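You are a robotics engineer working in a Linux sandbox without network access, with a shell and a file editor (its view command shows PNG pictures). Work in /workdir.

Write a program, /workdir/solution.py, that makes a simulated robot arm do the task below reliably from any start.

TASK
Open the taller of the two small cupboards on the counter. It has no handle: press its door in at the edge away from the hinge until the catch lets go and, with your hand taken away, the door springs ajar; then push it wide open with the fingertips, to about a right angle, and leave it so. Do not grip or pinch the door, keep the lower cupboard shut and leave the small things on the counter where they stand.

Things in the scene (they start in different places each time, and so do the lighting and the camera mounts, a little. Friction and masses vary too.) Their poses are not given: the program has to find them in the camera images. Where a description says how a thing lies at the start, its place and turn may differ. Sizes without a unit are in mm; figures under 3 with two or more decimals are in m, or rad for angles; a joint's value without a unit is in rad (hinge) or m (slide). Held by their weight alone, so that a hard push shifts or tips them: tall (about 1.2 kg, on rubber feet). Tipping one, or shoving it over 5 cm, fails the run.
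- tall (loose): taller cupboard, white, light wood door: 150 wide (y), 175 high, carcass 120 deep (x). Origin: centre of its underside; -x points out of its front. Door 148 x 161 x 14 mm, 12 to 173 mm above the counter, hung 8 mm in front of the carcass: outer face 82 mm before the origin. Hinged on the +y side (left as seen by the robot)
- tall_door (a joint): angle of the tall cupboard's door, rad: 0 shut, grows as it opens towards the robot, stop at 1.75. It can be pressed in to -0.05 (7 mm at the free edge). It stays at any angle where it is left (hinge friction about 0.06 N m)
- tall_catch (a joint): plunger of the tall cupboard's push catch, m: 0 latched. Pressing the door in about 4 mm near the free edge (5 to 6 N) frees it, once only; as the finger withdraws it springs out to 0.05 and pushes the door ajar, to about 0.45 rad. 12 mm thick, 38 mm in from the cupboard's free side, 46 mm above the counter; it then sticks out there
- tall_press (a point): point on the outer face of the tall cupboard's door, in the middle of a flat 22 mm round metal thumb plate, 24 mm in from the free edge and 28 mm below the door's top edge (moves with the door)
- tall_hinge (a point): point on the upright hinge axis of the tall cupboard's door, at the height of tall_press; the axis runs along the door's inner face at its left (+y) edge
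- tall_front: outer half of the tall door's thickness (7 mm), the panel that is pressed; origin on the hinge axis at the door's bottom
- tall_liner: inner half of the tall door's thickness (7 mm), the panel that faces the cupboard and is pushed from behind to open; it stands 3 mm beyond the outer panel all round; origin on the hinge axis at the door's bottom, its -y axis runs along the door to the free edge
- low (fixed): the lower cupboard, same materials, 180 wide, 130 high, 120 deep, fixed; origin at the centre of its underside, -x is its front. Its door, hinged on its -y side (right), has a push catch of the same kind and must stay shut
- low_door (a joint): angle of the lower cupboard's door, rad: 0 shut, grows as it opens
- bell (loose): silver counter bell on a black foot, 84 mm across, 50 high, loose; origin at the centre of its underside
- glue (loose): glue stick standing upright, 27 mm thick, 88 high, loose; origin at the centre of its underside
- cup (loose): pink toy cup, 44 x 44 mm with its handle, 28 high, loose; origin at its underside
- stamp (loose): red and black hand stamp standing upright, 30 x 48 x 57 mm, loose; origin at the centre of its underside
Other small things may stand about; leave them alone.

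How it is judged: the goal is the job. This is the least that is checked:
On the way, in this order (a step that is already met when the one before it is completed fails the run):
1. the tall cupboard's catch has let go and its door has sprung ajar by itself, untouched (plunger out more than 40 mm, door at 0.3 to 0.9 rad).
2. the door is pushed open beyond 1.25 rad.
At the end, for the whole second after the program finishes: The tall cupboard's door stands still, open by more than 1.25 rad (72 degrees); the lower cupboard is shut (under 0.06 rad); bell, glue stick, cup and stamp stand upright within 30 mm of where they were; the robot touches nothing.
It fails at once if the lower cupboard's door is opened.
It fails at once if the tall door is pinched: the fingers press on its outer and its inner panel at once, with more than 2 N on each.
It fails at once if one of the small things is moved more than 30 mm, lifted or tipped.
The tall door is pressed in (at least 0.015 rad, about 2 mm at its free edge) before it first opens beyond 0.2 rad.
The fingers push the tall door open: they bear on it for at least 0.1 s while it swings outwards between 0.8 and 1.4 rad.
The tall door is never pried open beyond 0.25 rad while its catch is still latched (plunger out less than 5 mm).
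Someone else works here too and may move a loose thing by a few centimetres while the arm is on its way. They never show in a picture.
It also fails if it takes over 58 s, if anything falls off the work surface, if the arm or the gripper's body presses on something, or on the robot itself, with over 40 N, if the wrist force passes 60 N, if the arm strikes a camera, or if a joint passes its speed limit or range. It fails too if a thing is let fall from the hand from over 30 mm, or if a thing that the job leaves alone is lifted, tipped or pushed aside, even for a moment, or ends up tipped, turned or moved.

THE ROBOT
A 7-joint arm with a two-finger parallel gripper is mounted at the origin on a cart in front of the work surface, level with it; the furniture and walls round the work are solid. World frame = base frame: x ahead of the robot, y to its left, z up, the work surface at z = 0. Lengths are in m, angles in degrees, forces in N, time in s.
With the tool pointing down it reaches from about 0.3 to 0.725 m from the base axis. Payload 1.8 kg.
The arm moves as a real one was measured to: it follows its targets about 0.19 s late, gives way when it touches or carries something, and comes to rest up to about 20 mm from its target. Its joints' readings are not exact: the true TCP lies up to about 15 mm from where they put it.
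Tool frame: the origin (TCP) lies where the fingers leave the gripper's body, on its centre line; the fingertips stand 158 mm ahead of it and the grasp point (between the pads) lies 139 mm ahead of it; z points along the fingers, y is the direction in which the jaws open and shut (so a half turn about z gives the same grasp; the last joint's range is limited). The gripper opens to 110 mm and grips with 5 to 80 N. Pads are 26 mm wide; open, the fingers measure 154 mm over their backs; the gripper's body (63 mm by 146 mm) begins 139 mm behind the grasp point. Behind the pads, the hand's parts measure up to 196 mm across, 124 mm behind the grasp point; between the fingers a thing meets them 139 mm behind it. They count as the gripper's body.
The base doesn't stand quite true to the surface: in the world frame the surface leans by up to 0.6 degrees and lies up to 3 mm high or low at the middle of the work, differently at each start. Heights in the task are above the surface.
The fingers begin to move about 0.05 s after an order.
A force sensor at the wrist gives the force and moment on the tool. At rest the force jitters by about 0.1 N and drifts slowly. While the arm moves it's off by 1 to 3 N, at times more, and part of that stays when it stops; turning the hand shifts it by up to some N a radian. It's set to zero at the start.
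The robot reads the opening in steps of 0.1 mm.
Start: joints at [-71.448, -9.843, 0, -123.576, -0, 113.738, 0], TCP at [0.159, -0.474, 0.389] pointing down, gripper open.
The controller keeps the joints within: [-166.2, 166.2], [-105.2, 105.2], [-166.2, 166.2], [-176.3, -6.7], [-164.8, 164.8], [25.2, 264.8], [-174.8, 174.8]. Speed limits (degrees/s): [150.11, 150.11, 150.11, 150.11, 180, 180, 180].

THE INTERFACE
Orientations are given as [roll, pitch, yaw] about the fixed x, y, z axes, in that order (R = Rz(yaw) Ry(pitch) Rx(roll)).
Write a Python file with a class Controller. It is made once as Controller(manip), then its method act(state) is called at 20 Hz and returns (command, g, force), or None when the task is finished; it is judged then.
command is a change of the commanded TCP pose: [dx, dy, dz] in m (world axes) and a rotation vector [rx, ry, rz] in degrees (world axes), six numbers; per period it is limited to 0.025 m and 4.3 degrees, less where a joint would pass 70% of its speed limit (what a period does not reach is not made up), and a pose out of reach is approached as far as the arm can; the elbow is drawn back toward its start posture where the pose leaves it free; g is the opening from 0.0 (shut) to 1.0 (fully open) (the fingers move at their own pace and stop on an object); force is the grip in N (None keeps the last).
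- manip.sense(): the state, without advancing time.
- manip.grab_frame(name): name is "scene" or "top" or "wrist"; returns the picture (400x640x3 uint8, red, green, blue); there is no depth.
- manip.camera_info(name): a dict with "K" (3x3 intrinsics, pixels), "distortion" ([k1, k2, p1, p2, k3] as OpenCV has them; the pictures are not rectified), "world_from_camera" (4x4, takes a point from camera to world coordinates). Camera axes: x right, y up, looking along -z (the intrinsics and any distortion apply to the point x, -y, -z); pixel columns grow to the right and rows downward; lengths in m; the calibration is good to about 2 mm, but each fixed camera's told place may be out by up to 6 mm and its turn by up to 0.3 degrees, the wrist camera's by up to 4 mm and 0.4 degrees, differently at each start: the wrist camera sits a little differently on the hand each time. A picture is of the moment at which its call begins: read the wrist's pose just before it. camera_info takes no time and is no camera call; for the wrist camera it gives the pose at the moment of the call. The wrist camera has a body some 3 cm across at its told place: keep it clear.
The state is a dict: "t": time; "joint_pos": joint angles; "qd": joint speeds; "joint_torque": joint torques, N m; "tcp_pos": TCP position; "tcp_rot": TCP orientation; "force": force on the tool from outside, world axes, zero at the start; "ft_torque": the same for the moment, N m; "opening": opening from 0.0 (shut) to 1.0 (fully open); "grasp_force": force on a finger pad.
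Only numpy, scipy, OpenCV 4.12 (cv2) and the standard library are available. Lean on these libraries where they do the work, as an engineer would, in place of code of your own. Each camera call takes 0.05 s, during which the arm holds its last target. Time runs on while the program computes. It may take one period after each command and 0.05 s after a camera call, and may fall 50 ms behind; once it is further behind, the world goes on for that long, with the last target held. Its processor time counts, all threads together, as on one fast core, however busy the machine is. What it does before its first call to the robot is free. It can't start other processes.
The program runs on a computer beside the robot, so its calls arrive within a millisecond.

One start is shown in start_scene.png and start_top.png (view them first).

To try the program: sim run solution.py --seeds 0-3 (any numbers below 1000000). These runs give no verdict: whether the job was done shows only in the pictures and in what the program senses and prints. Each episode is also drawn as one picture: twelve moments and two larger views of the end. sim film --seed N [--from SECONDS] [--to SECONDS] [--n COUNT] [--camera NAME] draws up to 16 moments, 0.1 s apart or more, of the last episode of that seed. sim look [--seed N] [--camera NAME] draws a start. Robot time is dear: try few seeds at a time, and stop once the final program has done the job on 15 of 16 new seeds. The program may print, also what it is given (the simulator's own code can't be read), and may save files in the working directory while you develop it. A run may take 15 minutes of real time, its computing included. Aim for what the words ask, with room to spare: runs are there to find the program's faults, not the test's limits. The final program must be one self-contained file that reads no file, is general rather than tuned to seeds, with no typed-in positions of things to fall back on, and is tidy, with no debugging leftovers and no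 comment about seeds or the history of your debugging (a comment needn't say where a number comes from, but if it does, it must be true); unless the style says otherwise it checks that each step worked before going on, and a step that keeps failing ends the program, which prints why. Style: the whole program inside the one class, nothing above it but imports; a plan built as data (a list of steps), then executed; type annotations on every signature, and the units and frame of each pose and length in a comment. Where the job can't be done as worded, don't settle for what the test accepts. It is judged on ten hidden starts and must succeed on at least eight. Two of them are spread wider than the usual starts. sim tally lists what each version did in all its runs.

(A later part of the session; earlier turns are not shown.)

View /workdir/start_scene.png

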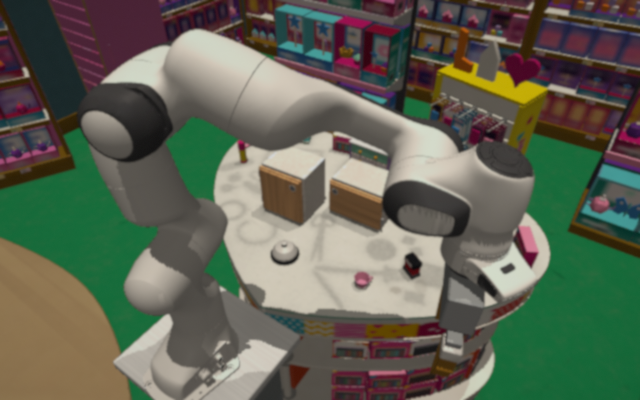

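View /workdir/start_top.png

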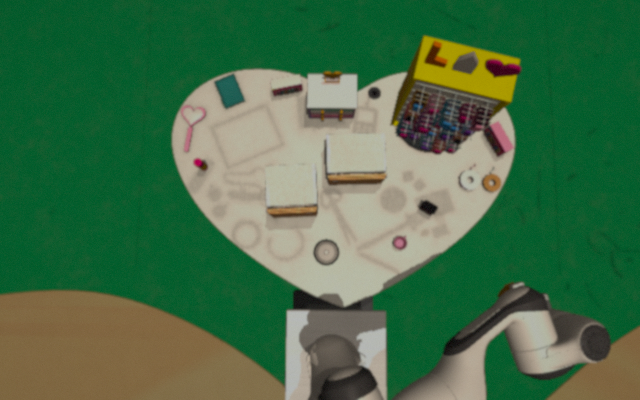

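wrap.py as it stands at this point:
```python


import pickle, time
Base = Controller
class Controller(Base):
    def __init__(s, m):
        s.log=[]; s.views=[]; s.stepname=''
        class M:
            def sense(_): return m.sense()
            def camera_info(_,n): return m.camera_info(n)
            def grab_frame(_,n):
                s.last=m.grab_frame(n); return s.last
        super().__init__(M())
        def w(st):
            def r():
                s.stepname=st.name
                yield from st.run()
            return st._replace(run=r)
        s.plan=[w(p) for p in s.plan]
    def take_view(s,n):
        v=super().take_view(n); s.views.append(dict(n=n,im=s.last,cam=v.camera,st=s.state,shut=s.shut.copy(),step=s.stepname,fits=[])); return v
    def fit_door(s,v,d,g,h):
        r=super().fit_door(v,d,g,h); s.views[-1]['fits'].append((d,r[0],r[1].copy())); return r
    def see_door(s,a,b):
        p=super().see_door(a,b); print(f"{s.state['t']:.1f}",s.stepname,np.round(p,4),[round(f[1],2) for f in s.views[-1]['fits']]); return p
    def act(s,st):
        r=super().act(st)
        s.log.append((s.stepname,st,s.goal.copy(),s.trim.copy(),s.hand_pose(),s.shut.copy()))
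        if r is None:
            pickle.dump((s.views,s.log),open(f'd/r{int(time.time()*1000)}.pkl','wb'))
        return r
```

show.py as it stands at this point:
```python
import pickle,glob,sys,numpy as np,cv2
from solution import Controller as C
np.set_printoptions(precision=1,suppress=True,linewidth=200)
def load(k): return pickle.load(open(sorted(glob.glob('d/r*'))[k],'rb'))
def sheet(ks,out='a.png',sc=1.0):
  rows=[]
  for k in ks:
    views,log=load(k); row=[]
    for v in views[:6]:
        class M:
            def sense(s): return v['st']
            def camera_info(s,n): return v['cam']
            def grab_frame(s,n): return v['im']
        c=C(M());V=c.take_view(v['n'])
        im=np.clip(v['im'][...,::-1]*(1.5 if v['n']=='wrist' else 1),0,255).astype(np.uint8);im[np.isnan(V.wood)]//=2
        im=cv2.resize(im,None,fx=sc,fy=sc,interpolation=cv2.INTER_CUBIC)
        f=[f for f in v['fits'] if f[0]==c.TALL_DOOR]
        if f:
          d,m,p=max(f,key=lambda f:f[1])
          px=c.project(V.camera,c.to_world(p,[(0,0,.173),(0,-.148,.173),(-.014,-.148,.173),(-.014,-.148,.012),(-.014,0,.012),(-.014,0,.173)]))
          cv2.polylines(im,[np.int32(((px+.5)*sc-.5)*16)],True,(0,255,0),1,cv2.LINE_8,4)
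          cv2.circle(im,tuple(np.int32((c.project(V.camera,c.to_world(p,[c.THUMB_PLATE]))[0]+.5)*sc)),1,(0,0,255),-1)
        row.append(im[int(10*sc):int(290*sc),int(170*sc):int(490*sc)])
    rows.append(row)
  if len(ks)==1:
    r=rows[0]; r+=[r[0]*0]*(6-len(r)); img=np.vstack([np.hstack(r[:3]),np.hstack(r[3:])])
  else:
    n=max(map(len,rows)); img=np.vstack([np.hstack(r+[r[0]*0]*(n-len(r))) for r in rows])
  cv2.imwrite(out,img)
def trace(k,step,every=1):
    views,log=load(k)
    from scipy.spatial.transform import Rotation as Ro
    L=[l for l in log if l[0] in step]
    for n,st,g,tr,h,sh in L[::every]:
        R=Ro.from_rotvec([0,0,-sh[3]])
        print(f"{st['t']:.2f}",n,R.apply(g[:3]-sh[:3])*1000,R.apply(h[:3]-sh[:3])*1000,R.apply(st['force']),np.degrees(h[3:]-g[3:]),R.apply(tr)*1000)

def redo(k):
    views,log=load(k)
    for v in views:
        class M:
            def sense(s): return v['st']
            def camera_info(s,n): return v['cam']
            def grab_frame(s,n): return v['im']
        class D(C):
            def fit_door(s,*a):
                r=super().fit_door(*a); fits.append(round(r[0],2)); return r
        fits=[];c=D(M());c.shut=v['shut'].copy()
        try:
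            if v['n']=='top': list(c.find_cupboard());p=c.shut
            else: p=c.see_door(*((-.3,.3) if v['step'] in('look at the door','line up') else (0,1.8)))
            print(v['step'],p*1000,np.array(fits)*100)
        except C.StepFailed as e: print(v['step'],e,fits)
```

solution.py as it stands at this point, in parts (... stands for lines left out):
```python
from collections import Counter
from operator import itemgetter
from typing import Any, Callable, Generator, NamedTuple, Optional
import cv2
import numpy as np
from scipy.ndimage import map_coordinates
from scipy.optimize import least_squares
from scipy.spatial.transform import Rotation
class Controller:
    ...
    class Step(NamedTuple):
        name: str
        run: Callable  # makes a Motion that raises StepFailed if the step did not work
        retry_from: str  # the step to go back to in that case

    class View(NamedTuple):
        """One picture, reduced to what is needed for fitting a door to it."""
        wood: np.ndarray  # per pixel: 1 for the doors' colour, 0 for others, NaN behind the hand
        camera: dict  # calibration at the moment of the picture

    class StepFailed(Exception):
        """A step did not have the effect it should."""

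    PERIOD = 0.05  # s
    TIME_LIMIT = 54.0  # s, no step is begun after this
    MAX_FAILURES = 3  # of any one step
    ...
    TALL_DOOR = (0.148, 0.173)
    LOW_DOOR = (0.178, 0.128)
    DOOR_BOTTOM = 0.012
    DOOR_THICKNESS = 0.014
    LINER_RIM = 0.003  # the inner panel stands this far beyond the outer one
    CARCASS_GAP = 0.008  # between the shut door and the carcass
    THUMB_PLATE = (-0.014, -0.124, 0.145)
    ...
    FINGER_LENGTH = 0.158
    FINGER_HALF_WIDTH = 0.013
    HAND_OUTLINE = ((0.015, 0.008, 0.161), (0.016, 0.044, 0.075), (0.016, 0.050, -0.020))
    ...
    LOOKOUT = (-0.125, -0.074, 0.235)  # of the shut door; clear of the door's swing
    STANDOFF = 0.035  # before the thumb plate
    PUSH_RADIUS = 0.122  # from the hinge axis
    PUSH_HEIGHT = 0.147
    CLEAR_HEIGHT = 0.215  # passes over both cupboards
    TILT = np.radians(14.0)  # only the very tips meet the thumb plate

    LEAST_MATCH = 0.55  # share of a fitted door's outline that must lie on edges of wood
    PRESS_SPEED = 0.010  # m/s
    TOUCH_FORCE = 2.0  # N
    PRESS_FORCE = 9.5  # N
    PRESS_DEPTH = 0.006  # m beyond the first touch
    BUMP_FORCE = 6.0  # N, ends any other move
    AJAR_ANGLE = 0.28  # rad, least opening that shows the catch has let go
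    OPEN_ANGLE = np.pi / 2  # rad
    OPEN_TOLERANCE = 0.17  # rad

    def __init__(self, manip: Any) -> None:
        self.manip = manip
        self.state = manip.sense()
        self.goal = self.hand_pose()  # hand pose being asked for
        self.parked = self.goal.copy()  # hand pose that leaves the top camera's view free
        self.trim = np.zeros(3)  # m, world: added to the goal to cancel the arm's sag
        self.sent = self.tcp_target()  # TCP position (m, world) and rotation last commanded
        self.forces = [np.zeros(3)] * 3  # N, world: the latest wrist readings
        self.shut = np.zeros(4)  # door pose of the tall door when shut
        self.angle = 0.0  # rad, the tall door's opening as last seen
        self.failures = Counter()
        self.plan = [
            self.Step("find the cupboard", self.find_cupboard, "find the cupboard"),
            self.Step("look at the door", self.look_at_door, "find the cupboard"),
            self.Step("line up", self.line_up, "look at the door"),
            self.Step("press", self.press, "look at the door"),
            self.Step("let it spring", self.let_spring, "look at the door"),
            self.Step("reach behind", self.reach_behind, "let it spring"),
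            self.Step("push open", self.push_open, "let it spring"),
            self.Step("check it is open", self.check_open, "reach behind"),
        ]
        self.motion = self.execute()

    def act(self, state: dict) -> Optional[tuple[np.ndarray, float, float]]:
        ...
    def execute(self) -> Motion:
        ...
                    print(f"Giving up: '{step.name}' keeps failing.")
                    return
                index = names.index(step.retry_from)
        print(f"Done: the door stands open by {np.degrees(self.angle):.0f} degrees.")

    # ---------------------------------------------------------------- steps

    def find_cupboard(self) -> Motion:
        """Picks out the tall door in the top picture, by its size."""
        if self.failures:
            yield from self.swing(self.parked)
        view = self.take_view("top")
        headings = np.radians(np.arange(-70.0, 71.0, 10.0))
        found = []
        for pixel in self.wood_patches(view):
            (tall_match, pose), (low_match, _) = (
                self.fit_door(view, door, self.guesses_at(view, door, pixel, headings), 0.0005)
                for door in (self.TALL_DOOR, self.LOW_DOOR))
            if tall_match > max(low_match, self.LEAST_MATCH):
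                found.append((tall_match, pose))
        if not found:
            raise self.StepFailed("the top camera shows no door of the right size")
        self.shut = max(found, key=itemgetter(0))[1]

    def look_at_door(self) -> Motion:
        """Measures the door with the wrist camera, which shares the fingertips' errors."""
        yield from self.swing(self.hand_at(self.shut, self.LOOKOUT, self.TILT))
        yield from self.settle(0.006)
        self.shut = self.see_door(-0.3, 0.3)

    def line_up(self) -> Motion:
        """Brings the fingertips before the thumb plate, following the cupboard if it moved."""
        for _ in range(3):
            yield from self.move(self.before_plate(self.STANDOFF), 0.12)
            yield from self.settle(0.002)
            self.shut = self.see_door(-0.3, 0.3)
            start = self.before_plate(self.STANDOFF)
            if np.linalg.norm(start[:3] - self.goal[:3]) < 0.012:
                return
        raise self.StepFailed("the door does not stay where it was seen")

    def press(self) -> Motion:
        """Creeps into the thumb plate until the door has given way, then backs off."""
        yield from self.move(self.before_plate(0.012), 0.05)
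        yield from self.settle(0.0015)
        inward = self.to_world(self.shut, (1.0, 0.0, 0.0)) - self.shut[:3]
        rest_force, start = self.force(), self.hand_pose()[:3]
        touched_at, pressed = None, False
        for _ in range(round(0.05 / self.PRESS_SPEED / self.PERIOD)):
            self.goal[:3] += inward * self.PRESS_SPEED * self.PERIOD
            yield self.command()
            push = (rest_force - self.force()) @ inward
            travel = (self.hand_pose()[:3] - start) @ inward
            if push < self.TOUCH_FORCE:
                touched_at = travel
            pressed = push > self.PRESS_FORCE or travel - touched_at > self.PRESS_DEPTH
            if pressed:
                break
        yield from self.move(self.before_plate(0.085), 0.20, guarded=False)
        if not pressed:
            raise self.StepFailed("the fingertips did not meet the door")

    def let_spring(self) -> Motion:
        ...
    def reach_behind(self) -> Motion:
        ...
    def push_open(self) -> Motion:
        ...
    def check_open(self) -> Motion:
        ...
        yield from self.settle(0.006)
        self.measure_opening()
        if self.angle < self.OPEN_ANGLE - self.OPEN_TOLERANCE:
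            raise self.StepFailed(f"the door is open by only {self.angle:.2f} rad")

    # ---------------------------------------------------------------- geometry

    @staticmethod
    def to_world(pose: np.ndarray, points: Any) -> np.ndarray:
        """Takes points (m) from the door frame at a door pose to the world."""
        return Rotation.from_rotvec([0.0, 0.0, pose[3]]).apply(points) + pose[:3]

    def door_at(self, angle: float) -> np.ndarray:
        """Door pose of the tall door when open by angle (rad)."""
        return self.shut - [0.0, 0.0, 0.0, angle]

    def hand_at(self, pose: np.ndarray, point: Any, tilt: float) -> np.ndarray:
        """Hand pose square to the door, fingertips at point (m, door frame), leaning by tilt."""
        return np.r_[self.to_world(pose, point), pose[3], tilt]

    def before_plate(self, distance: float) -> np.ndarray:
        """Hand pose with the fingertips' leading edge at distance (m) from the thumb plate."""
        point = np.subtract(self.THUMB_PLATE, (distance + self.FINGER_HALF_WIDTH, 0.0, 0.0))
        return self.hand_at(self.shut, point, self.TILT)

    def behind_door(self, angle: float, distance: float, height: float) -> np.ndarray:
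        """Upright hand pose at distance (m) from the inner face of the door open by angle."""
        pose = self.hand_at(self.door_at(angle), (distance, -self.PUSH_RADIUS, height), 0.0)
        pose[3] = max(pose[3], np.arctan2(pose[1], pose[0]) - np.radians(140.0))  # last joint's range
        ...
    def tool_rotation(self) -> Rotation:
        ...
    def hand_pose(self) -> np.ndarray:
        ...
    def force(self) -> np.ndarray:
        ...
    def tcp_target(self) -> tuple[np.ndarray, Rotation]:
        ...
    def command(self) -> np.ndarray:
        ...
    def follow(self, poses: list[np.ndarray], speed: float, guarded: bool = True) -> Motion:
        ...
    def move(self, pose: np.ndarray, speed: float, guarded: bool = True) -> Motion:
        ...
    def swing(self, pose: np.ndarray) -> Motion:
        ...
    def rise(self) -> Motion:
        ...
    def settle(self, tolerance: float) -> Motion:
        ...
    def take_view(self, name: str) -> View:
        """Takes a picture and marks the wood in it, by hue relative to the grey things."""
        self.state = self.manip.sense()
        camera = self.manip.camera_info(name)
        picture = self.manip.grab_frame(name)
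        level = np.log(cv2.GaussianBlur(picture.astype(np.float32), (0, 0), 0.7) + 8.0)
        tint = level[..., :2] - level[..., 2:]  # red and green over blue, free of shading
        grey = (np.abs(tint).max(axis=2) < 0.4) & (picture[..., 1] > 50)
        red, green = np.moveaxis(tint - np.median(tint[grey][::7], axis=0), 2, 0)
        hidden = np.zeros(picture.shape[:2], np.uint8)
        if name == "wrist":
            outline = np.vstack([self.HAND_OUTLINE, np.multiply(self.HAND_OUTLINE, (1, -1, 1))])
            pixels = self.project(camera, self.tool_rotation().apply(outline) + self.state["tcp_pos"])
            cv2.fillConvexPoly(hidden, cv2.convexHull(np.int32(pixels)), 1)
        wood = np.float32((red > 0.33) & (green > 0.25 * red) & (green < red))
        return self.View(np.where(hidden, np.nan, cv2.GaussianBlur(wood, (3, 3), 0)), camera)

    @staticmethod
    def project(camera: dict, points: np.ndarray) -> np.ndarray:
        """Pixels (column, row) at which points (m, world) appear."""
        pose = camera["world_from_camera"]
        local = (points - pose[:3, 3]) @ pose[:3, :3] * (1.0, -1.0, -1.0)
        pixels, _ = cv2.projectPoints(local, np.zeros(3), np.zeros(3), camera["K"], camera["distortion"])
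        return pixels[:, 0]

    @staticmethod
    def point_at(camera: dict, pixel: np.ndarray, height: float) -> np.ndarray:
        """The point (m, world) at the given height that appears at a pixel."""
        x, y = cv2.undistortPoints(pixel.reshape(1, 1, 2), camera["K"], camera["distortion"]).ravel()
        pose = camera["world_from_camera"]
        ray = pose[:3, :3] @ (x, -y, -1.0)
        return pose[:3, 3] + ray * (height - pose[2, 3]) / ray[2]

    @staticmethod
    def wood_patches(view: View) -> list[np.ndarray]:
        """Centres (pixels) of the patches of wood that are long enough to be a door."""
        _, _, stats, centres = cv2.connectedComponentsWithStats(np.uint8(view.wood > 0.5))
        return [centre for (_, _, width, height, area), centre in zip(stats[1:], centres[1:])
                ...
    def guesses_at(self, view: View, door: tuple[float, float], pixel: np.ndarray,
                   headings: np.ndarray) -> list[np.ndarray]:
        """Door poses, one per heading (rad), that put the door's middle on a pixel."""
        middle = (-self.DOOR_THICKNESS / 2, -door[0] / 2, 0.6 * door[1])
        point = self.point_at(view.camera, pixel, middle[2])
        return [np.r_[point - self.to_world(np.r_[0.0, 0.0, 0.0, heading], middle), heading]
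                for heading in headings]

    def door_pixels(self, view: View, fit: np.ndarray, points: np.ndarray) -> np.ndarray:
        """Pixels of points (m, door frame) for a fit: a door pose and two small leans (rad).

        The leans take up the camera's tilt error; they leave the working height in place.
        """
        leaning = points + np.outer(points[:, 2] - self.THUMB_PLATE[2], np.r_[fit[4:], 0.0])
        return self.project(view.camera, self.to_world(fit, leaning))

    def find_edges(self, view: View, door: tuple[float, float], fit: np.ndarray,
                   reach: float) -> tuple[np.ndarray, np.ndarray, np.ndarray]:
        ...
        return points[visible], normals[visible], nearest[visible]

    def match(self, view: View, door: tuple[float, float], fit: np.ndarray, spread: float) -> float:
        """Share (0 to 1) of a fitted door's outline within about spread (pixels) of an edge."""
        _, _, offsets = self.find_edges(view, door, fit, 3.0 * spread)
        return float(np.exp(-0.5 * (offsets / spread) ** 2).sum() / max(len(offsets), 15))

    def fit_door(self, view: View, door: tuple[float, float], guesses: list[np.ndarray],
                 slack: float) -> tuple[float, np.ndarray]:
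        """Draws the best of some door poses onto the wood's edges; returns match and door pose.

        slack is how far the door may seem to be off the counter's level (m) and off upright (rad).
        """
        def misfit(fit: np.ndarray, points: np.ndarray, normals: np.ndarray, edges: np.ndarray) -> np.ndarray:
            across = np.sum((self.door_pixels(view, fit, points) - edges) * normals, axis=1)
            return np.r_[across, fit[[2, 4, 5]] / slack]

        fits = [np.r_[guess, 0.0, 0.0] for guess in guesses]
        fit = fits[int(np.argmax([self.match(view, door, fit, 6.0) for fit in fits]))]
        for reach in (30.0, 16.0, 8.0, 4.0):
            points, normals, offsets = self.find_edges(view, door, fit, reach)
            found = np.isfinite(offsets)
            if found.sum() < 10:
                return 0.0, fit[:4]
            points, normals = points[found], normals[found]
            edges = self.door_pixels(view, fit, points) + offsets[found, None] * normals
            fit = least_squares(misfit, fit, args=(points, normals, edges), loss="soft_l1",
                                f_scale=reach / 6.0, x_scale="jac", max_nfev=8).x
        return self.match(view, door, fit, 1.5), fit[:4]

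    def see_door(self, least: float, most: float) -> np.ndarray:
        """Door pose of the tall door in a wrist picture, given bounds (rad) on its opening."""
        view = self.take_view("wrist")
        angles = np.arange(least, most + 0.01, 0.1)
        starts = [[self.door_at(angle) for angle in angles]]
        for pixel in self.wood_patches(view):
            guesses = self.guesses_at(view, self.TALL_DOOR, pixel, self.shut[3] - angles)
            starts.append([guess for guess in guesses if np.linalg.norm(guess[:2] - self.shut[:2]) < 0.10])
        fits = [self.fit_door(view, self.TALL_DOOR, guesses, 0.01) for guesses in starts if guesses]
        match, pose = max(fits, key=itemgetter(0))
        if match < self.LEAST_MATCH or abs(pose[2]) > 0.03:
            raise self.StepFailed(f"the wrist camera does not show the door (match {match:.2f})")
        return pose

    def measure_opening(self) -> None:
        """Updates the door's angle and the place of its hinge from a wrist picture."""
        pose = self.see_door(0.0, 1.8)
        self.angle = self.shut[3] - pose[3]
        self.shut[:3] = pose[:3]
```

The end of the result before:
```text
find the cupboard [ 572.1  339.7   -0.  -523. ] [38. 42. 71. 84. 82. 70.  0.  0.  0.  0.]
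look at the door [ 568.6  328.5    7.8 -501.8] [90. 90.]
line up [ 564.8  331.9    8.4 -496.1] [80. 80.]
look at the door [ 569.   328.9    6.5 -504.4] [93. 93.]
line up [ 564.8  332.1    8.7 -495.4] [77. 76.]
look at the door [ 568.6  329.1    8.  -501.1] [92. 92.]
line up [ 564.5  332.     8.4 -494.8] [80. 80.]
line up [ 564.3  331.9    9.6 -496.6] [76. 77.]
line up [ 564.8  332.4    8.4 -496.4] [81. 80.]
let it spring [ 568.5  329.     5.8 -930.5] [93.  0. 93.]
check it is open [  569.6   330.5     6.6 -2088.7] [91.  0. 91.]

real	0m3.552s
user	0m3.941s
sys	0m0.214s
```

```bash
cd /workdir; python3 - <<'E'
s=open('solution.py').read()
s=s.replace("found.append((tall_match, pose))","found.append((tall_match - low_match, pose))")
s=s.replace("touched_at, pressed = None, False","touched_at, pressed = 0.0, False")
s=s.replace("PRESS_DEPTH = 0.006","PRESS_DEPTH = 0.007").replace("PRESS_SPEED = 0.010","PRESS_SPEED = 0.012").replace("self.before_plate(0.012)","self.before_plate(0.014)")
open('solution.py','w').write(s)
E
mkdir -p tops; for s in $(seq 0 29); do f=$(sim look --seed $s --camera top | awk '{print $2}'); cp $f tops/$s.png; done
cat > tt.py <<'E'
from show import *
import time
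v=load(0)[0][0]; tiles=[]
for s in range(30):
    im=cv2.imread(f'tops/{s}.png')
    class M:
        def sense(_): return v['st']
        def camera_info(_,n): return v['cam']
        def grab_frame(_,n): return im[...,::-1].copy()
    class D(C):
        def fit_door(s,*a):
            r=super().fit_door(*a); fits.append(round(r[0]*100)); return r
    fits=[];c=D(M());t=time.time()
    try: list(c.find_cupboard())
    except C.StepFailed as e: print(e)
    print(s,c.shut*1000,list(zip(fits[::2],fits[1::2])),round(time.time()-t,2))
    px=c.project(v['cam'],c.to_world(c.shut,[(0,0,.173),(0,-.148,.173)]));cv2.line(im,*np.int32(px),(255,0,0),1)
    tiles.append(im[90:290,160:480])
cv2.imwrite('a.png',np.vstack([np.hstack(tiles[i:i+5]) for i in range(0,30,5)]))
E
python3 tt.py
```

View /workdir/a.png

```text
0 [ 572.1  339.7   -0.  -523. ] [(38, 42), (71, 84), (82, 70), (0, 0), (0, 0)] 0.8
1 [476.3  32.8  -0.  219.7] [(39, 47), (41, 78), (76, 68), (0, 0), (0, 0)] 0.94
2 [565.  398.2  -0.   18. ] [(41, 47), (72, 65), (53, 80), (0, 0), (0, 0)] 0.77
the top camera shows no door of the right size
3 [0. 0. 0. 0.] [(43, 47), (67, 67), (50, 67), (0, 0), (0, 0)] 0.62
4 [530.8 436.1  -0.  -39.7] [(38, 40), (54, 93), (91, 59), (0, 0), (0, 0)] 0.6
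5 [603.   16.5  -0.  186. ] [(51, 44), (77, 62), (83, 77), (0, 0), (0, 0)] 0.59
the top camera shows no door of the right size
6 [0. 0. 0. 0.] [(46, 41), (42, 50), (40, 46), (0, 0), (0, 0)] 0.68
7 [ 648.6   43.5   -0.  -612.8] [(40, 37), (85, 53), (63, 78), (0, 0), (0, 0)] 0.6
8 [467.3 315.7  -0.  138.6] [(50, 43), (63, 92), (87, 64), (0, 0), (0, 0)] 0.59
9 [562.6  63.1  -0.  167.1] [(51, 45), (84, 54), (78, 80), (0, 0), (0, 0)] 0.62
the top camera shows no door of the right size
10 [0. 0. 0. 0.] [(41, 46), (50, 63), (42, 61), (0, 0), (0, 0)] 0.62
11 [601.4 243.5  -0.  -69.9] [(43, 46), (87, 57), (62, 93), (0, 0), (0, 0)] 0.61
12 [ 603.5    6.3   -0.  -520.4] [(47, 48), (76, 63), (87, 77), (0, 0), (0, 0)] 0.63
the top camera shows no door of the right size
13 [0. 0. 0. 0.] [(45, 49), (35, 55), (45, 55), (0, 0), (0, 0)] 0.59
14 [477.2  82.1  -0.  489.6] [(45, 46), (80, 66), (45, 77), (0, 0), (0, 0)] 0.62
15 [ 593.9  339.1   -0.  -507. ] [(51, 45), (33, 47), (69, 65), (0, 0), (0, 0)] 0.63
16 [495.9  89.9  -0.  432.4] [(51, 49), (82, 65), (64, 84), (0, 0), (0, 0)] 0.63
17 [ 554.   423.8   -0.  -268.3] [(41, 43), (37, 57), (62, 61), (0, 0), (0, 0)] 0.56
the top camera shows no door of the right size
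18 [0. 0. 0. 0.] [(44, 49), (65, 70), (63, 67), (0, 0), (0, 0)] 0.62
the top camera shows no door of the right size
19 [0. 0. 0. 0.] [(50, 46), (41, 35), (62, 65), (0, 0), (0, 0)] 0.59
the top camera shows no door of the right size
20 [0. 0. 0. 0.] [(38, 44), (65, 68), (61, 81), (0, 0), (0, 0)] 0.77
the top camera shows no door of the right size
21 [0. 0. 0. 0.] [(49, 43), (55, 60), (56, 70), (0, 0), (0, 0)] 0.59
22 [542.2 -38.5  -0.  107.7] [(43, 44), (73, 68), (53, 75), (0, 0), (0, 0)] 0.6
23 [536.6 347.9  -0.  -18.1] [(37, 47), (54, 73), (69, 68), (0, 0), (0, 0)] 0.56
24 [ 551.3  392.    -0.  -243.7] [(49, 43), (69, 66), (82, 75), (0, 0), (0, 0)] 0.6
the top camera shows no door of the right size
25 [0. 0. 0. 0.] [(43, 45), (51, 59), (51, 72), (0, 0), (0, 0)] 0.58
the top camera shows no door of the right size
26 [0. 0. 0. 0.] [(52, 48), (35, 54), (60, 65), (0, 0), (0, 0)] 0.59
27 [566.9 100.   -0.  167.9] [(45, 46), (75, 67), (83, 77), (0, 0), (0, 0)] 0.6
28 [485.2 398.5  -0.  260. ] [(45, 46), (65, 85), (84, 60), (0, 0), (0, 0)] 0.58
29 [424.6   4.2   0.  312.4] [(44, 45), (67, 67), (81, 73), (0, 0), (0, 0)] 0.59
```

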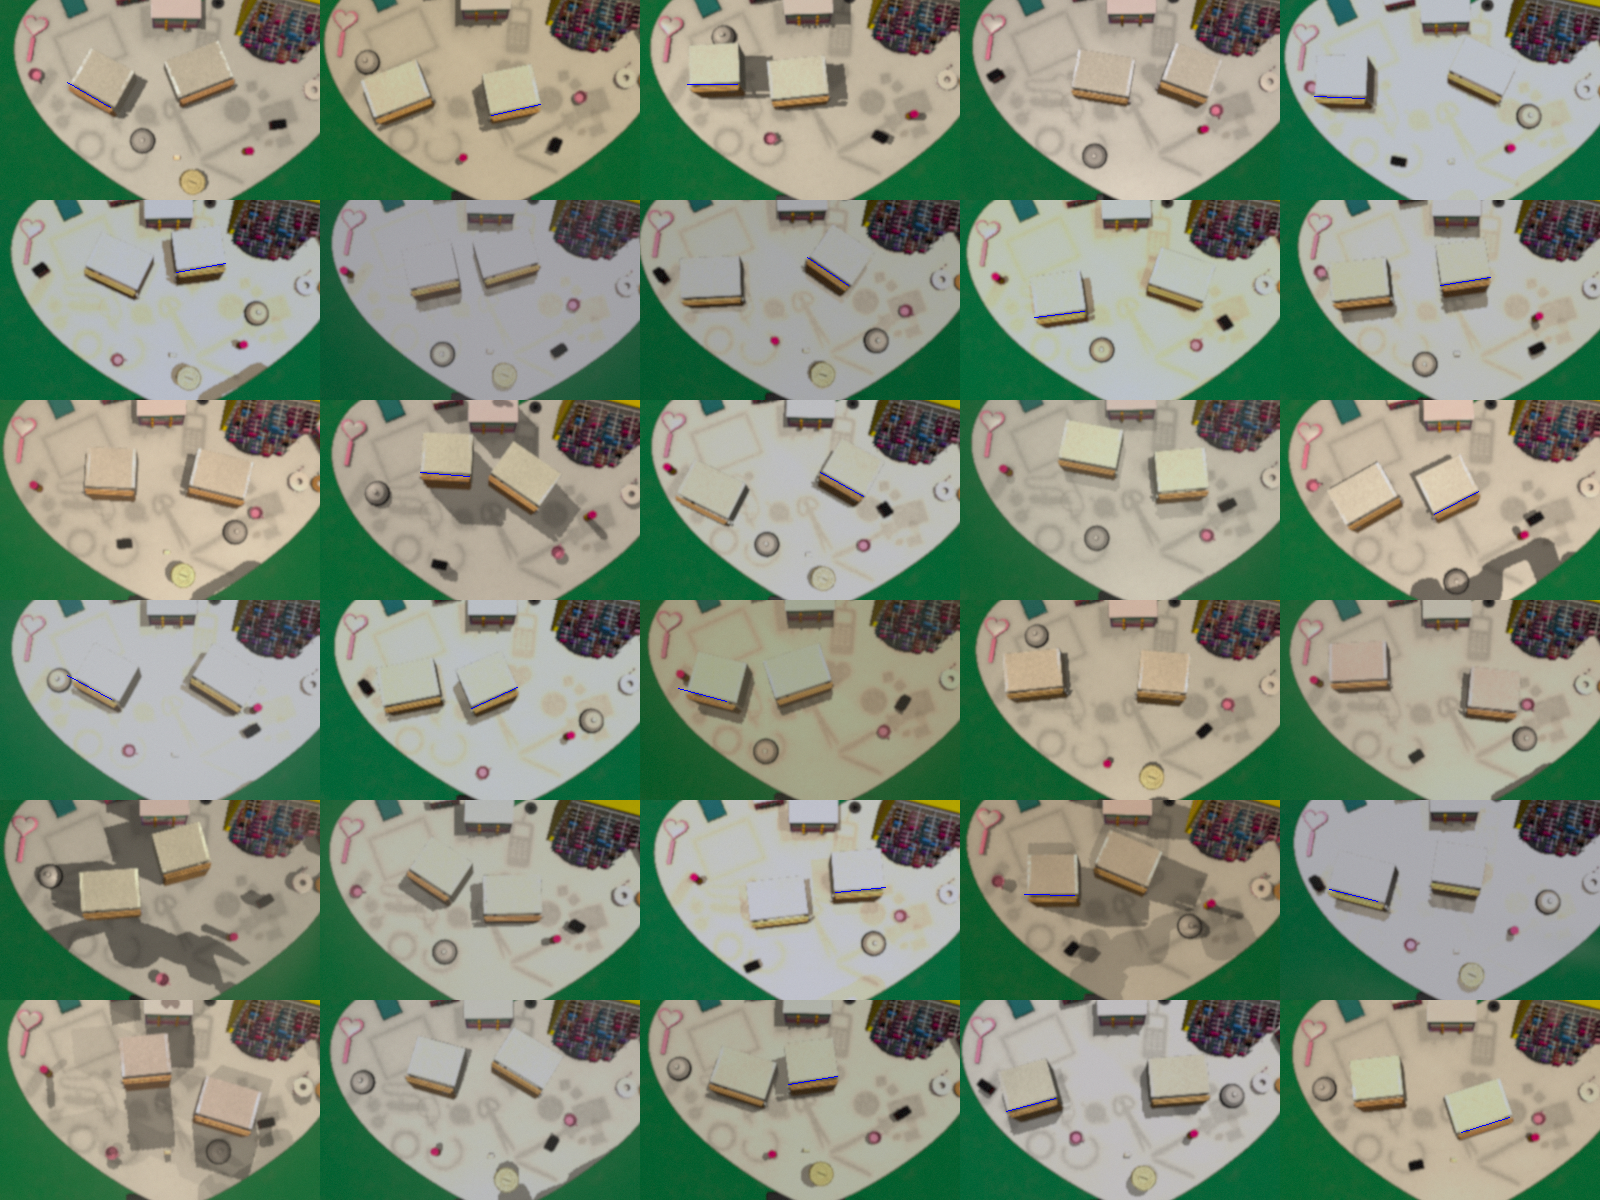

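```bash
cd /workdir; cat > t2.py <<'E'
import cv2,numpy as np
t=[]
for s in (3,6,10,13,15,17,19,21,22,24,26,29):
    p=cv2.imread(f'tops/{s}.png')[...,::-1]
    level=np.log(cv2.GaussianBlur(p.astype(np.float32),(0,0),.7)+8);tint=level[...,:2]-level[...,2:]
    grey=(np.abs(tint).max(2)<.4)&(p[...,1]>50);w=np.median(tint[grey],0)
    red,green=np.moveaxis(tint-w,2,0)
    c=(slice(125,235),slice(180,440))
    print(s,w,np.percentile(red[150:225,190:390],[50,90,97,98,99]))
    m=((red > 0.33) & (green > 0.25 * red) & (green < red))
    t.append(np.hstack([p[c][...,::-1],np.clip(np.dstack([red*0,green,red])[c]*350,0,255),np.dstack([m[c]]*3)*255]))
cv2.imwrite('a.png',cv2.resize(np.hstack([np.vstack(t[:6]),np.vstack(t[6:])]).astype(np.uint8),None,fx=1.25,fy=1.25))
E
python3 t2.py
```

View /workdir/a.png

```text
3 [0.13641739 0.0821414 ] [5.82933426e-04 5.34573555e-02 5.33876154e-01 5.64057026e-01
 5.85943756e-01]
6 [-0.02231407 -0.0210042 ] [-4.76837158e-07  1.30882168e-01  4.18985853e-01  4.59106674e-01
  4.92207942e-01]
10 [0.20685792 0.1281941 ] [0.00141144 0.05346036 0.4604569  0.50661081 0.5428014 ]
13 [0.12933922 0.09338856] [0.00060105 0.03528628 0.4362266  0.49434097 0.53253557]
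15 [-0.01955032 -0.00315118] [-0.00577307  0.15117035  0.41699731  0.48612917  0.52407571]
17 [0.21452045 0.183846  ] [-0.01788592  0.07474384  0.45610813  0.49728998  0.53246269]
19 [0.16191101 0.10980129] [0.01034331 0.06159768 0.46075911 0.49790718 0.55192564]
21 [0.09393024 0.07760859] [0.00164676 0.04238586 0.38665707 0.4709688  0.49753664]
22 [0.04744864 0.0527215 ] [-0.02708077  0.14463797  0.51498304  0.5741173   0.62930586]
24 [-0.0270524  -0.02643871] [7.39097595e-06 1.60413408e-01 5.00101800e-01 5.46648378e-01
 5.75884266e-01]
26 [0.08750057 0.06390285] [0.00690436 0.02702541 0.46263123 0.51661551 0.54779408]
29 [0.21029377 0.13544369] [1.44481659e-04 8.45594406e-03 5.01036322e-01 5.66330328e-01
 6.04544005e-01]
```

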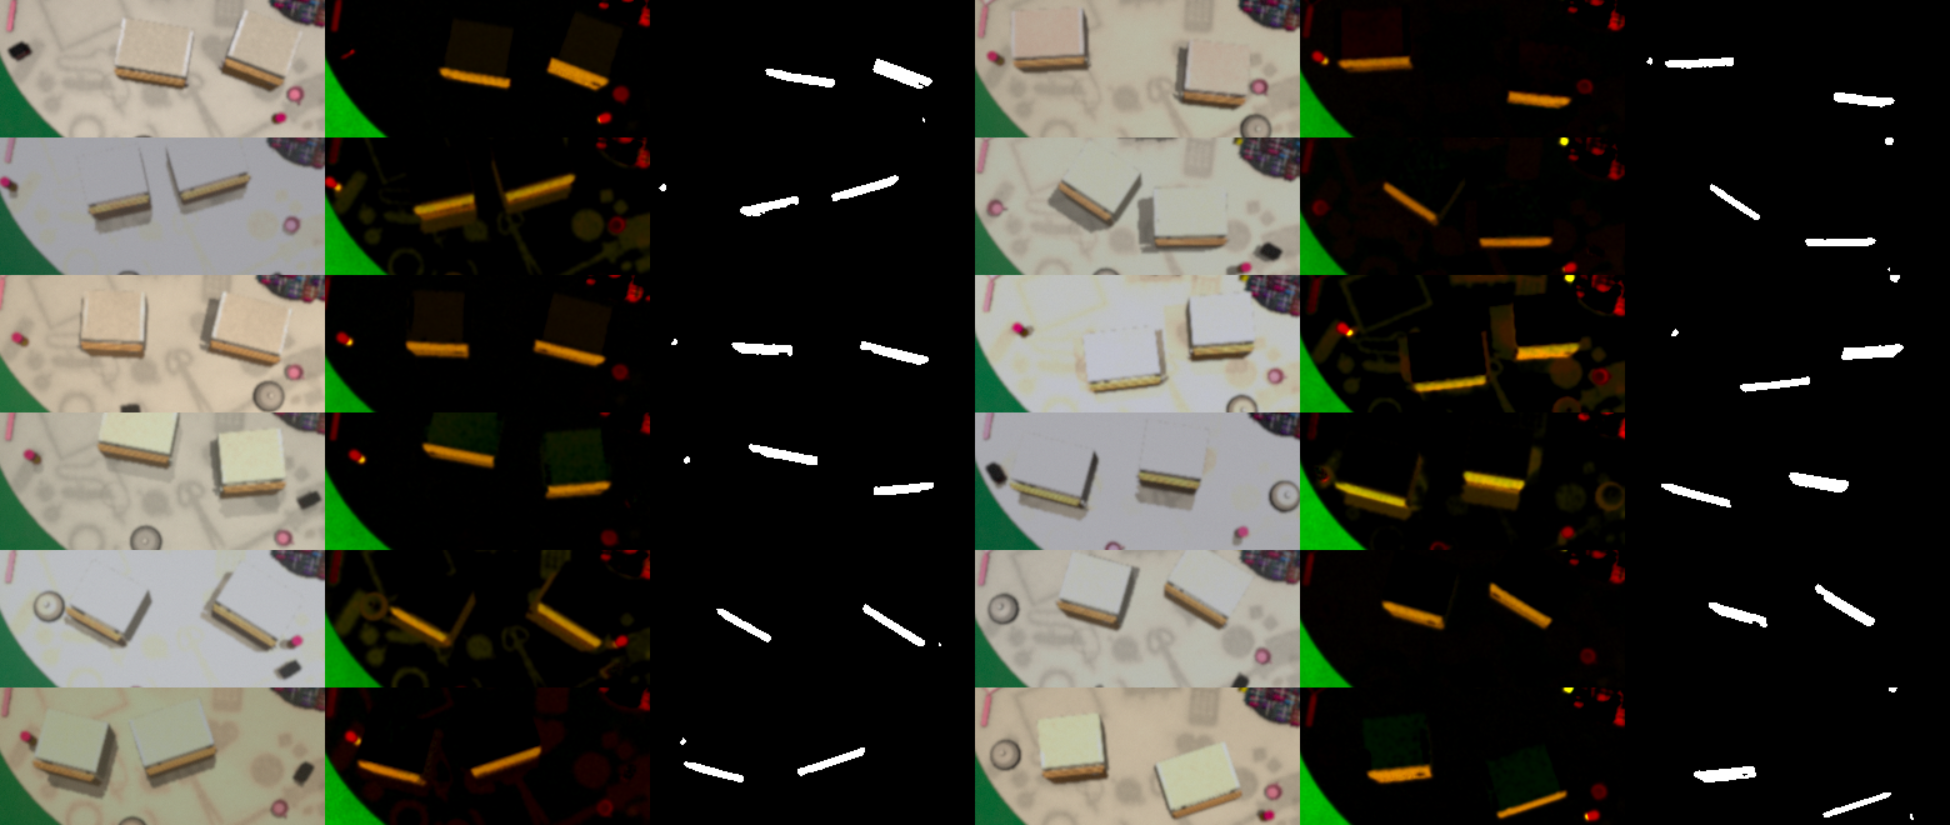

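```bash
cd /workdir; python3 - <<'E'
s=open('solution.py').read()
a=s.index("    def find_cupboard("); b=s.index("    def line_up(")
s=s[:a]+'''    def find_doors(self) -> Motion:
        """Lists the doors in the top picture, the one most like the tall door in width first."""
        if self.failures:
            yield from self.swing(self.parked)
        view = self.take_view("top")
        width, top = self.TALL_DOOR
        found = []
        for patch in self.wood_patches(view):
            glow = view.glow[patch[:, 1], patch[:, 0]]
            top_edge = self.points_at(view.camera, patch[glow > 0.6 * np.percentile(glow, 90)], top)
            centre, sides, turn = cv2.minAreaRect(np.float32(top_edge[:, :2]))
            if 0.11 < max(sides) < 0.22 and min(sides) < 0.05 and np.hypot(*centre) < 0.85:
                heading = (turn + 90.0 * (sides[1] > sides[0])) % 180.0 - 90.0  # degrees
                pose = self.centred_at(np.r_[centre, top], np.radians(heading), top)
                found.append((abs(max(sides) - width), pose))
        if not found:
            raise self.StepFailed("the top camera shows no door")
        self.candidates = [pose for _, pose in sorted(found, key=itemgetter(0))]

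    def choose_door(self) -> Motion:
        """Visits the candidates until the wrist camera shows the tall door's proportions."""
        for self.shut in self.candidates:
            yield from self.swing(self.hand_at(self.shut, self.LOOKOUT, self.TILT))
            yield from self.settle(0.008)
            view = self.take_view("wrist")
            tall_match, pose = self.locate(view, self.TALL_DOOR, -0.3, 0.3)
            low_match, _ = self.locate(view, self.LOW_DOOR, -0.3, 0.3)
            if tall_match > max(low_match, self.LEAST_MATCH):
                self.shut = pose
                return
        raise self.StepFailed("none of the doors in view is the tall one")

'''+s[b:]
s=s.replace('''            self.Step("find the cupboard", self.find_cupboard, "find the cupboard"),
            self.Step("look at the door", self.look_at_door, "find the cupboard"),
            self.Step("line up", self.line_up, "look at the door"),
            self.Step("press", self.press, "look at the door"),
            self.Step("let it spring", self.let_spring, "look at the door"),
''','''            self.Step("find the doors", self.find_doors, "find the doors"),
            self.Step("choose the door", self.choose_door, "find the doors"),
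            self.Step("line up", self.line_up, "choose the door"),
            self.Step("press", self.press, "choose the door"),
            self.Step("let it spring", self.let_spring, "line up"),
''')
s=s.replace("        self.shut = np.zeros(4)  #","        self.candidates = []  # door poses that may be the tall door's\n        self.shut = np.zeros(4)  #")
s=s.replace("        camera: dict  # calib","        glow: np.ndarray  # per pixel: the doors' colour times brightness; high on their top edges\n        camera: dict  # calib")
s=s.replace("cv2.GaussianBlur(wood, (3, 3), 0)), camera)","cv2.GaussianBlur(wood, (3, 3), 0)), red * picture[..., 0], camera)")
a=s.index("    @staticmethod\n    def point_at("); b=s.index("    def door_pixels(")
s=s[:a]+'''    @staticmethod
    def points_at(camera: dict, pixels: np.ndarray, height: float) -> np.ndarray:
        """The points (m, world) at the given height (m) that appear at pixels (column, row)."""
        flat = cv2.undistortPoints(np.float64(pixels)[:, None], camera["K"], camera["distortion"])[:, 0]
        pose = camera["world_from_camera"]
        rays = np.c_[flat[:, 0], -flat[:, 1], -np.ones(len(flat))] @ pose[:3, :3].T
        return pose[:3, 3] + rays * (height - pose[2, 3]) / rays[:, 2:]

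    @staticmethod
    def wood_patches(view: View) -> list[np.ndarray]:
        """The pixels (column, row) of each patch of wood that is large enough to be a door."""
        _, labels, stats, _ = cv2.connectedComponentsWithStats(np.uint8(view.wood > 0.5))
        return [np.argwhere(labels == label)[:, ::-1]
                for label in np.flatnonzero(stats[:, cv2.CC_STAT_AREA] > 80) if label > 0]

'''+s[b:]
s=s.replace('''    def door_at(''','''    def centred_at(self, point: np.ndarray, heading: float, height: float) -> np.ndarray:
        """Door pose that has the tall door's middle, at height (m) on it, at point (m, world)."""
        middle = (-self.DOOR_THICKNESS / 2, -self.TALL_DOOR[0] / 2, height)
        return np.r_[point - self.to_world(np.r_[0.0, 0.0, 0.0, heading], middle), heading]

    def door_at(''')
a=s.index("    def see_door("); b=s.index("    def measure_opening(")
s=s[:a]+'''    def locate(self, view: View, door: tuple[float, float], least: float,
               most: float) -> tuple[float, np.ndarray]:
        """Best match and door pose near the expected hinge, open by least to most (rad)."""
        angles = np.arange(least, most + 0.01, 0.1)
        starts = [[self.door_at(angle) for angle in angles]]
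        for patch in self.wood_patches(view):
            height = 0.6 * door[1]
            middle = self.points_at(view.camera, patch.mean(axis=0, keepdims=True), height)[0]
            guesses = [self.centred_at(middle, self.shut[3] - angle, height) for angle in angles]
            starts.append([guess for guess in guesses if np.linalg.norm(guess[:2] - self.shut[:2]) < 0.10])
        return max((self.fit_door(view, door, guesses) for guesses in starts if guesses), key=itemgetter(0))

    def see_door(self, least: float, most: float) -> np.ndarray:
        """Door pose of the tall door, open by least to most (rad), from a new wrist picture."""
        match, pose = self.locate(self.take_view("wrist"), self.TALL_DOOR, least, most)
        if match < self.LEAST_MATCH:
            raise self.StepFailed(f"the wrist camera does not show the door (match {match:.2f})")
        return pose

'''+s[b:]
s=s.replace('''    def fit_door(self, view: View, door: tuple[float, float], guesses: list[np.ndarray],
                 slack: float) -> tuple[float, np.ndarray]:
        """Draws the best of some door poses onto the wood's edges; returns match and door pose.

        slack is how far the door may seem to be off the counter's level (m) and off upright (rad).
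        """
''','''    def fit_door(self, view: View, door: tuple[float, float],
                 guesses: list[np.ndarray]) -> tuple[float, np.ndarray]:
        """Draws the best of some door poses onto the wood's edges; returns match and door pose."""
''')
s=s.replace("return np.r_[across, fit[[2, 4, 5]] / slack]","return np.r_[across, fit[[2, 4, 5]] / 0.01]  # 10 mm of height or 10 mrad of lean cost a pixel")
s=s.replace("            if found.sum() < 10:\n                return 0.0, fit[:4]\n","            if found.sum() < 10:\n                return 0.0, fit[:4]\n")
s=s.replace("        return self.match(view, door, fit, 1.5), fit[:4]","        on_counter = abs(fit[2]) < 0.03\n        return self.match(view, door, fit, 1.5) if on_counter else 0.0, fit[:4]")
open('solution.py','w').write(s)
s=open('wrap.py').read()
s=s.replace("def fit_door(s,v,d,g,h):\n        r=super().fit_door(v,d,g,h)","def fit_door(s,v,d,g):\n        r=super().fit_door(v,d,g)")
a=s.index("    def see_door");b=s.index("    def act")
s=s[:a]+'''    def locate(s,v,d,a,b):
        m,p=super().locate(v,d,a,b); print(f"{s.state['t']:.1f}",s.stepname,d,np.round(p*1000).astype(int),round(m,2)); return m,p
'''+s[b:]
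open('wrap.py','w').write(s)
s=open('show.py').read()
a=s.index("def redo")
s=s[:a]+'''def redo(k):
    views,log=load(k)
    for v in views[1:]:
        class M:
            def sense(s): return v['st']
            def camera_info(s,n): return v['cam']
            def grab_frame(s,n): return v['im']
        c=C(M());c.shut=v['shut'].copy();V=c.take_view(v['n'])
        r=(0,1.8) if v['step'] in('let it spring','check it is open') else (-.3,.3)
        m,p=c.locate(V,c.TALL_DOOR,*r); print(v['step'],p*1000,round(m,2),round(c.locate(V,c.LOW_DOOR,*r)[0],2))
'''
open('show.py','w').write(s)
E
cat > tt.py <<'E'
from show import *
import time,solution
v=load(0)[0][0]; tiles=[]
orig=cv2.minAreaRect
def mar(p):
    r=orig(p)
    if .09<max(r[1])<.25 and np.hypot(*r[0])<.85: fits.append((round(max(r[1])*1000),round(min(r[1])*1000)))
    return r
cv2.minAreaRect=mar
for s in range(30):
    im=cv2.imread(f'tops/{s}.png')
    class M:
        def sense(_): return v['st']
        def camera_info(_,n): return v['cam']
        def grab_frame(_,n): return im[...,::-1].copy()
    fits=[];c=C(M());t=time.time()
    list(c.find_doors());p=c.candidates[0]
    print(s,p*1000,sorted(fits),round(time.time()-t,2))
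    px=c.project(v['cam'],c.to_world(p,[(0,0,.173),(0,-.148,.173)]));cv2.line(im,*np.int32(px),(255,0,0),1)
    tiles.append(im[90:290,160:480])
cv2.imwrite('a.png',np.vstack([np.hstack(tiles[i:i+5]) for i in range(0,30,5)]))
redo(0)
E
python3 tt.py
```

View /workdir/a.png

```text
0 [ 564.2  332.5    0.  -509.3] [(141, 15), (166, 16)] 0.1
1 [471.   36.5   0.  205.3] [(139, 15), (168, 16)] 0.09
2 [557.3 392.6   0.   49.8] [(139, 17), (160, 16)] 0.07
3 [ 575.4  -51.6    0.  -361.9] [(139, 18), (160, 17)] 0.04
4 [523.8 434.6   0.    2. ] [(142, 18), (166, 20)] 0.04
5 [601.2  18.3   0.  136.7] [(138, 19), (161, 17)] 0.04
6 [545.4 272.4   0.  215.5] [(139, 16), (164, 16)] 0.04
7 [ 643.5   43.6   -0.  -615.8] [(142, 17), (165, 17)] 0.04
8 [460.6 312.2   0.  145.1] [(142, 22), (165, 24)] 0.04
9 [559.9  63.3  -0.  145.7] [(138, 18), (160, 17)] 0.04
10 [553.1 290.    0.  -49.8] [(137, 16), (161, 16)] 0.04
11 [596.8 243.3   0.  -47.7] [(143, 18), (166, 17), (248, 183)] 0.04
12 [ 600.2    8.6    0.  -528.6] [(140, 16), (164, 12)] 0.04
13 [537.  -44.4   0.   83.9] [(139, 16), (165, 16)] 0.05
14 [474.2  83.9   0.  454.2] [(140, 18), (166, 20)] 0.05
15 [ 579.8  321.5    0.  -504.2] [(140, 15), (168, 17)] 0.04
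16 [492.4  91.4   0.  413.8] [(137, 16), (162, 17)] 0.04
17 [ 540.7  399.8    0.  -256.7] [(144, 15), (166, 14)] 0.04
18 [544.6  18.8   0.  -79.6] [(136, 17), (161, 18)] 0.04
19 [494.2 -10.5   0.  -98.1] [(136, 17), (160, 15)] 0.04
20 [588.2  58.    0.  271.5] [(138, 29), (162, 16)] 0.05
21 [ 607.8  279.6    0.  -587. ] [(140, 14), (158, 12)] 0.04
22 [536.8 -32.2   0.   74.2] [(140, 20), (163, 15)] 0.04
23 [528.5 338.7   0.    2. ] [(139, 15), (158, 17)] 0.04
24 [ 571.5   94.    -0.  -165. ] [(138, 18), (164, 15)] 0.05
25 [580.5 179.9   0.  108.2] [(140, 17), (165, 16)] 0.05
26 [ 592.4  285.7    0.  -278.6] [(139, 16), (161, 16)] 0.06
27 [563.6 101.3   0.  133.4] [(137, 17), (163, 15)] 0.05
28 [480.3 393.4   0.  283.4] [(142, 18), (163, 17)] 0.04
29 [511.9 320.7   0.  102.6] [(140, 17), (161, 13)] 0.04
look at the door [ 568.6  328.5    7.8 -501.8] 0.9 0.77
line up [ 564.8  331.9    8.4 -496.1] 0.8 0.8
look at the door [ 569.   328.9    6.5 -504.4] 0.93 0.77
line up [ 564.8  332.1    8.7 -495.4] 0.77 0.78
look at the door [ 568.6  329.1    8.  -501.1] 0.92 0.72
line up [ 564.5  332.     8.4 -494.8] 0.8 0.82
line up [ 564.3  331.9    9.6 -496.6] 0.77 0.79
line up [ 564.8  332.4    8.4 -496.4] 0.81 0.79
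let it spring [ 568.5  329.     5.8 -930.5] 0.93 0.78
check it is open [  569.6   330.5     6.6 -2088.7] 0.91 0.85
```

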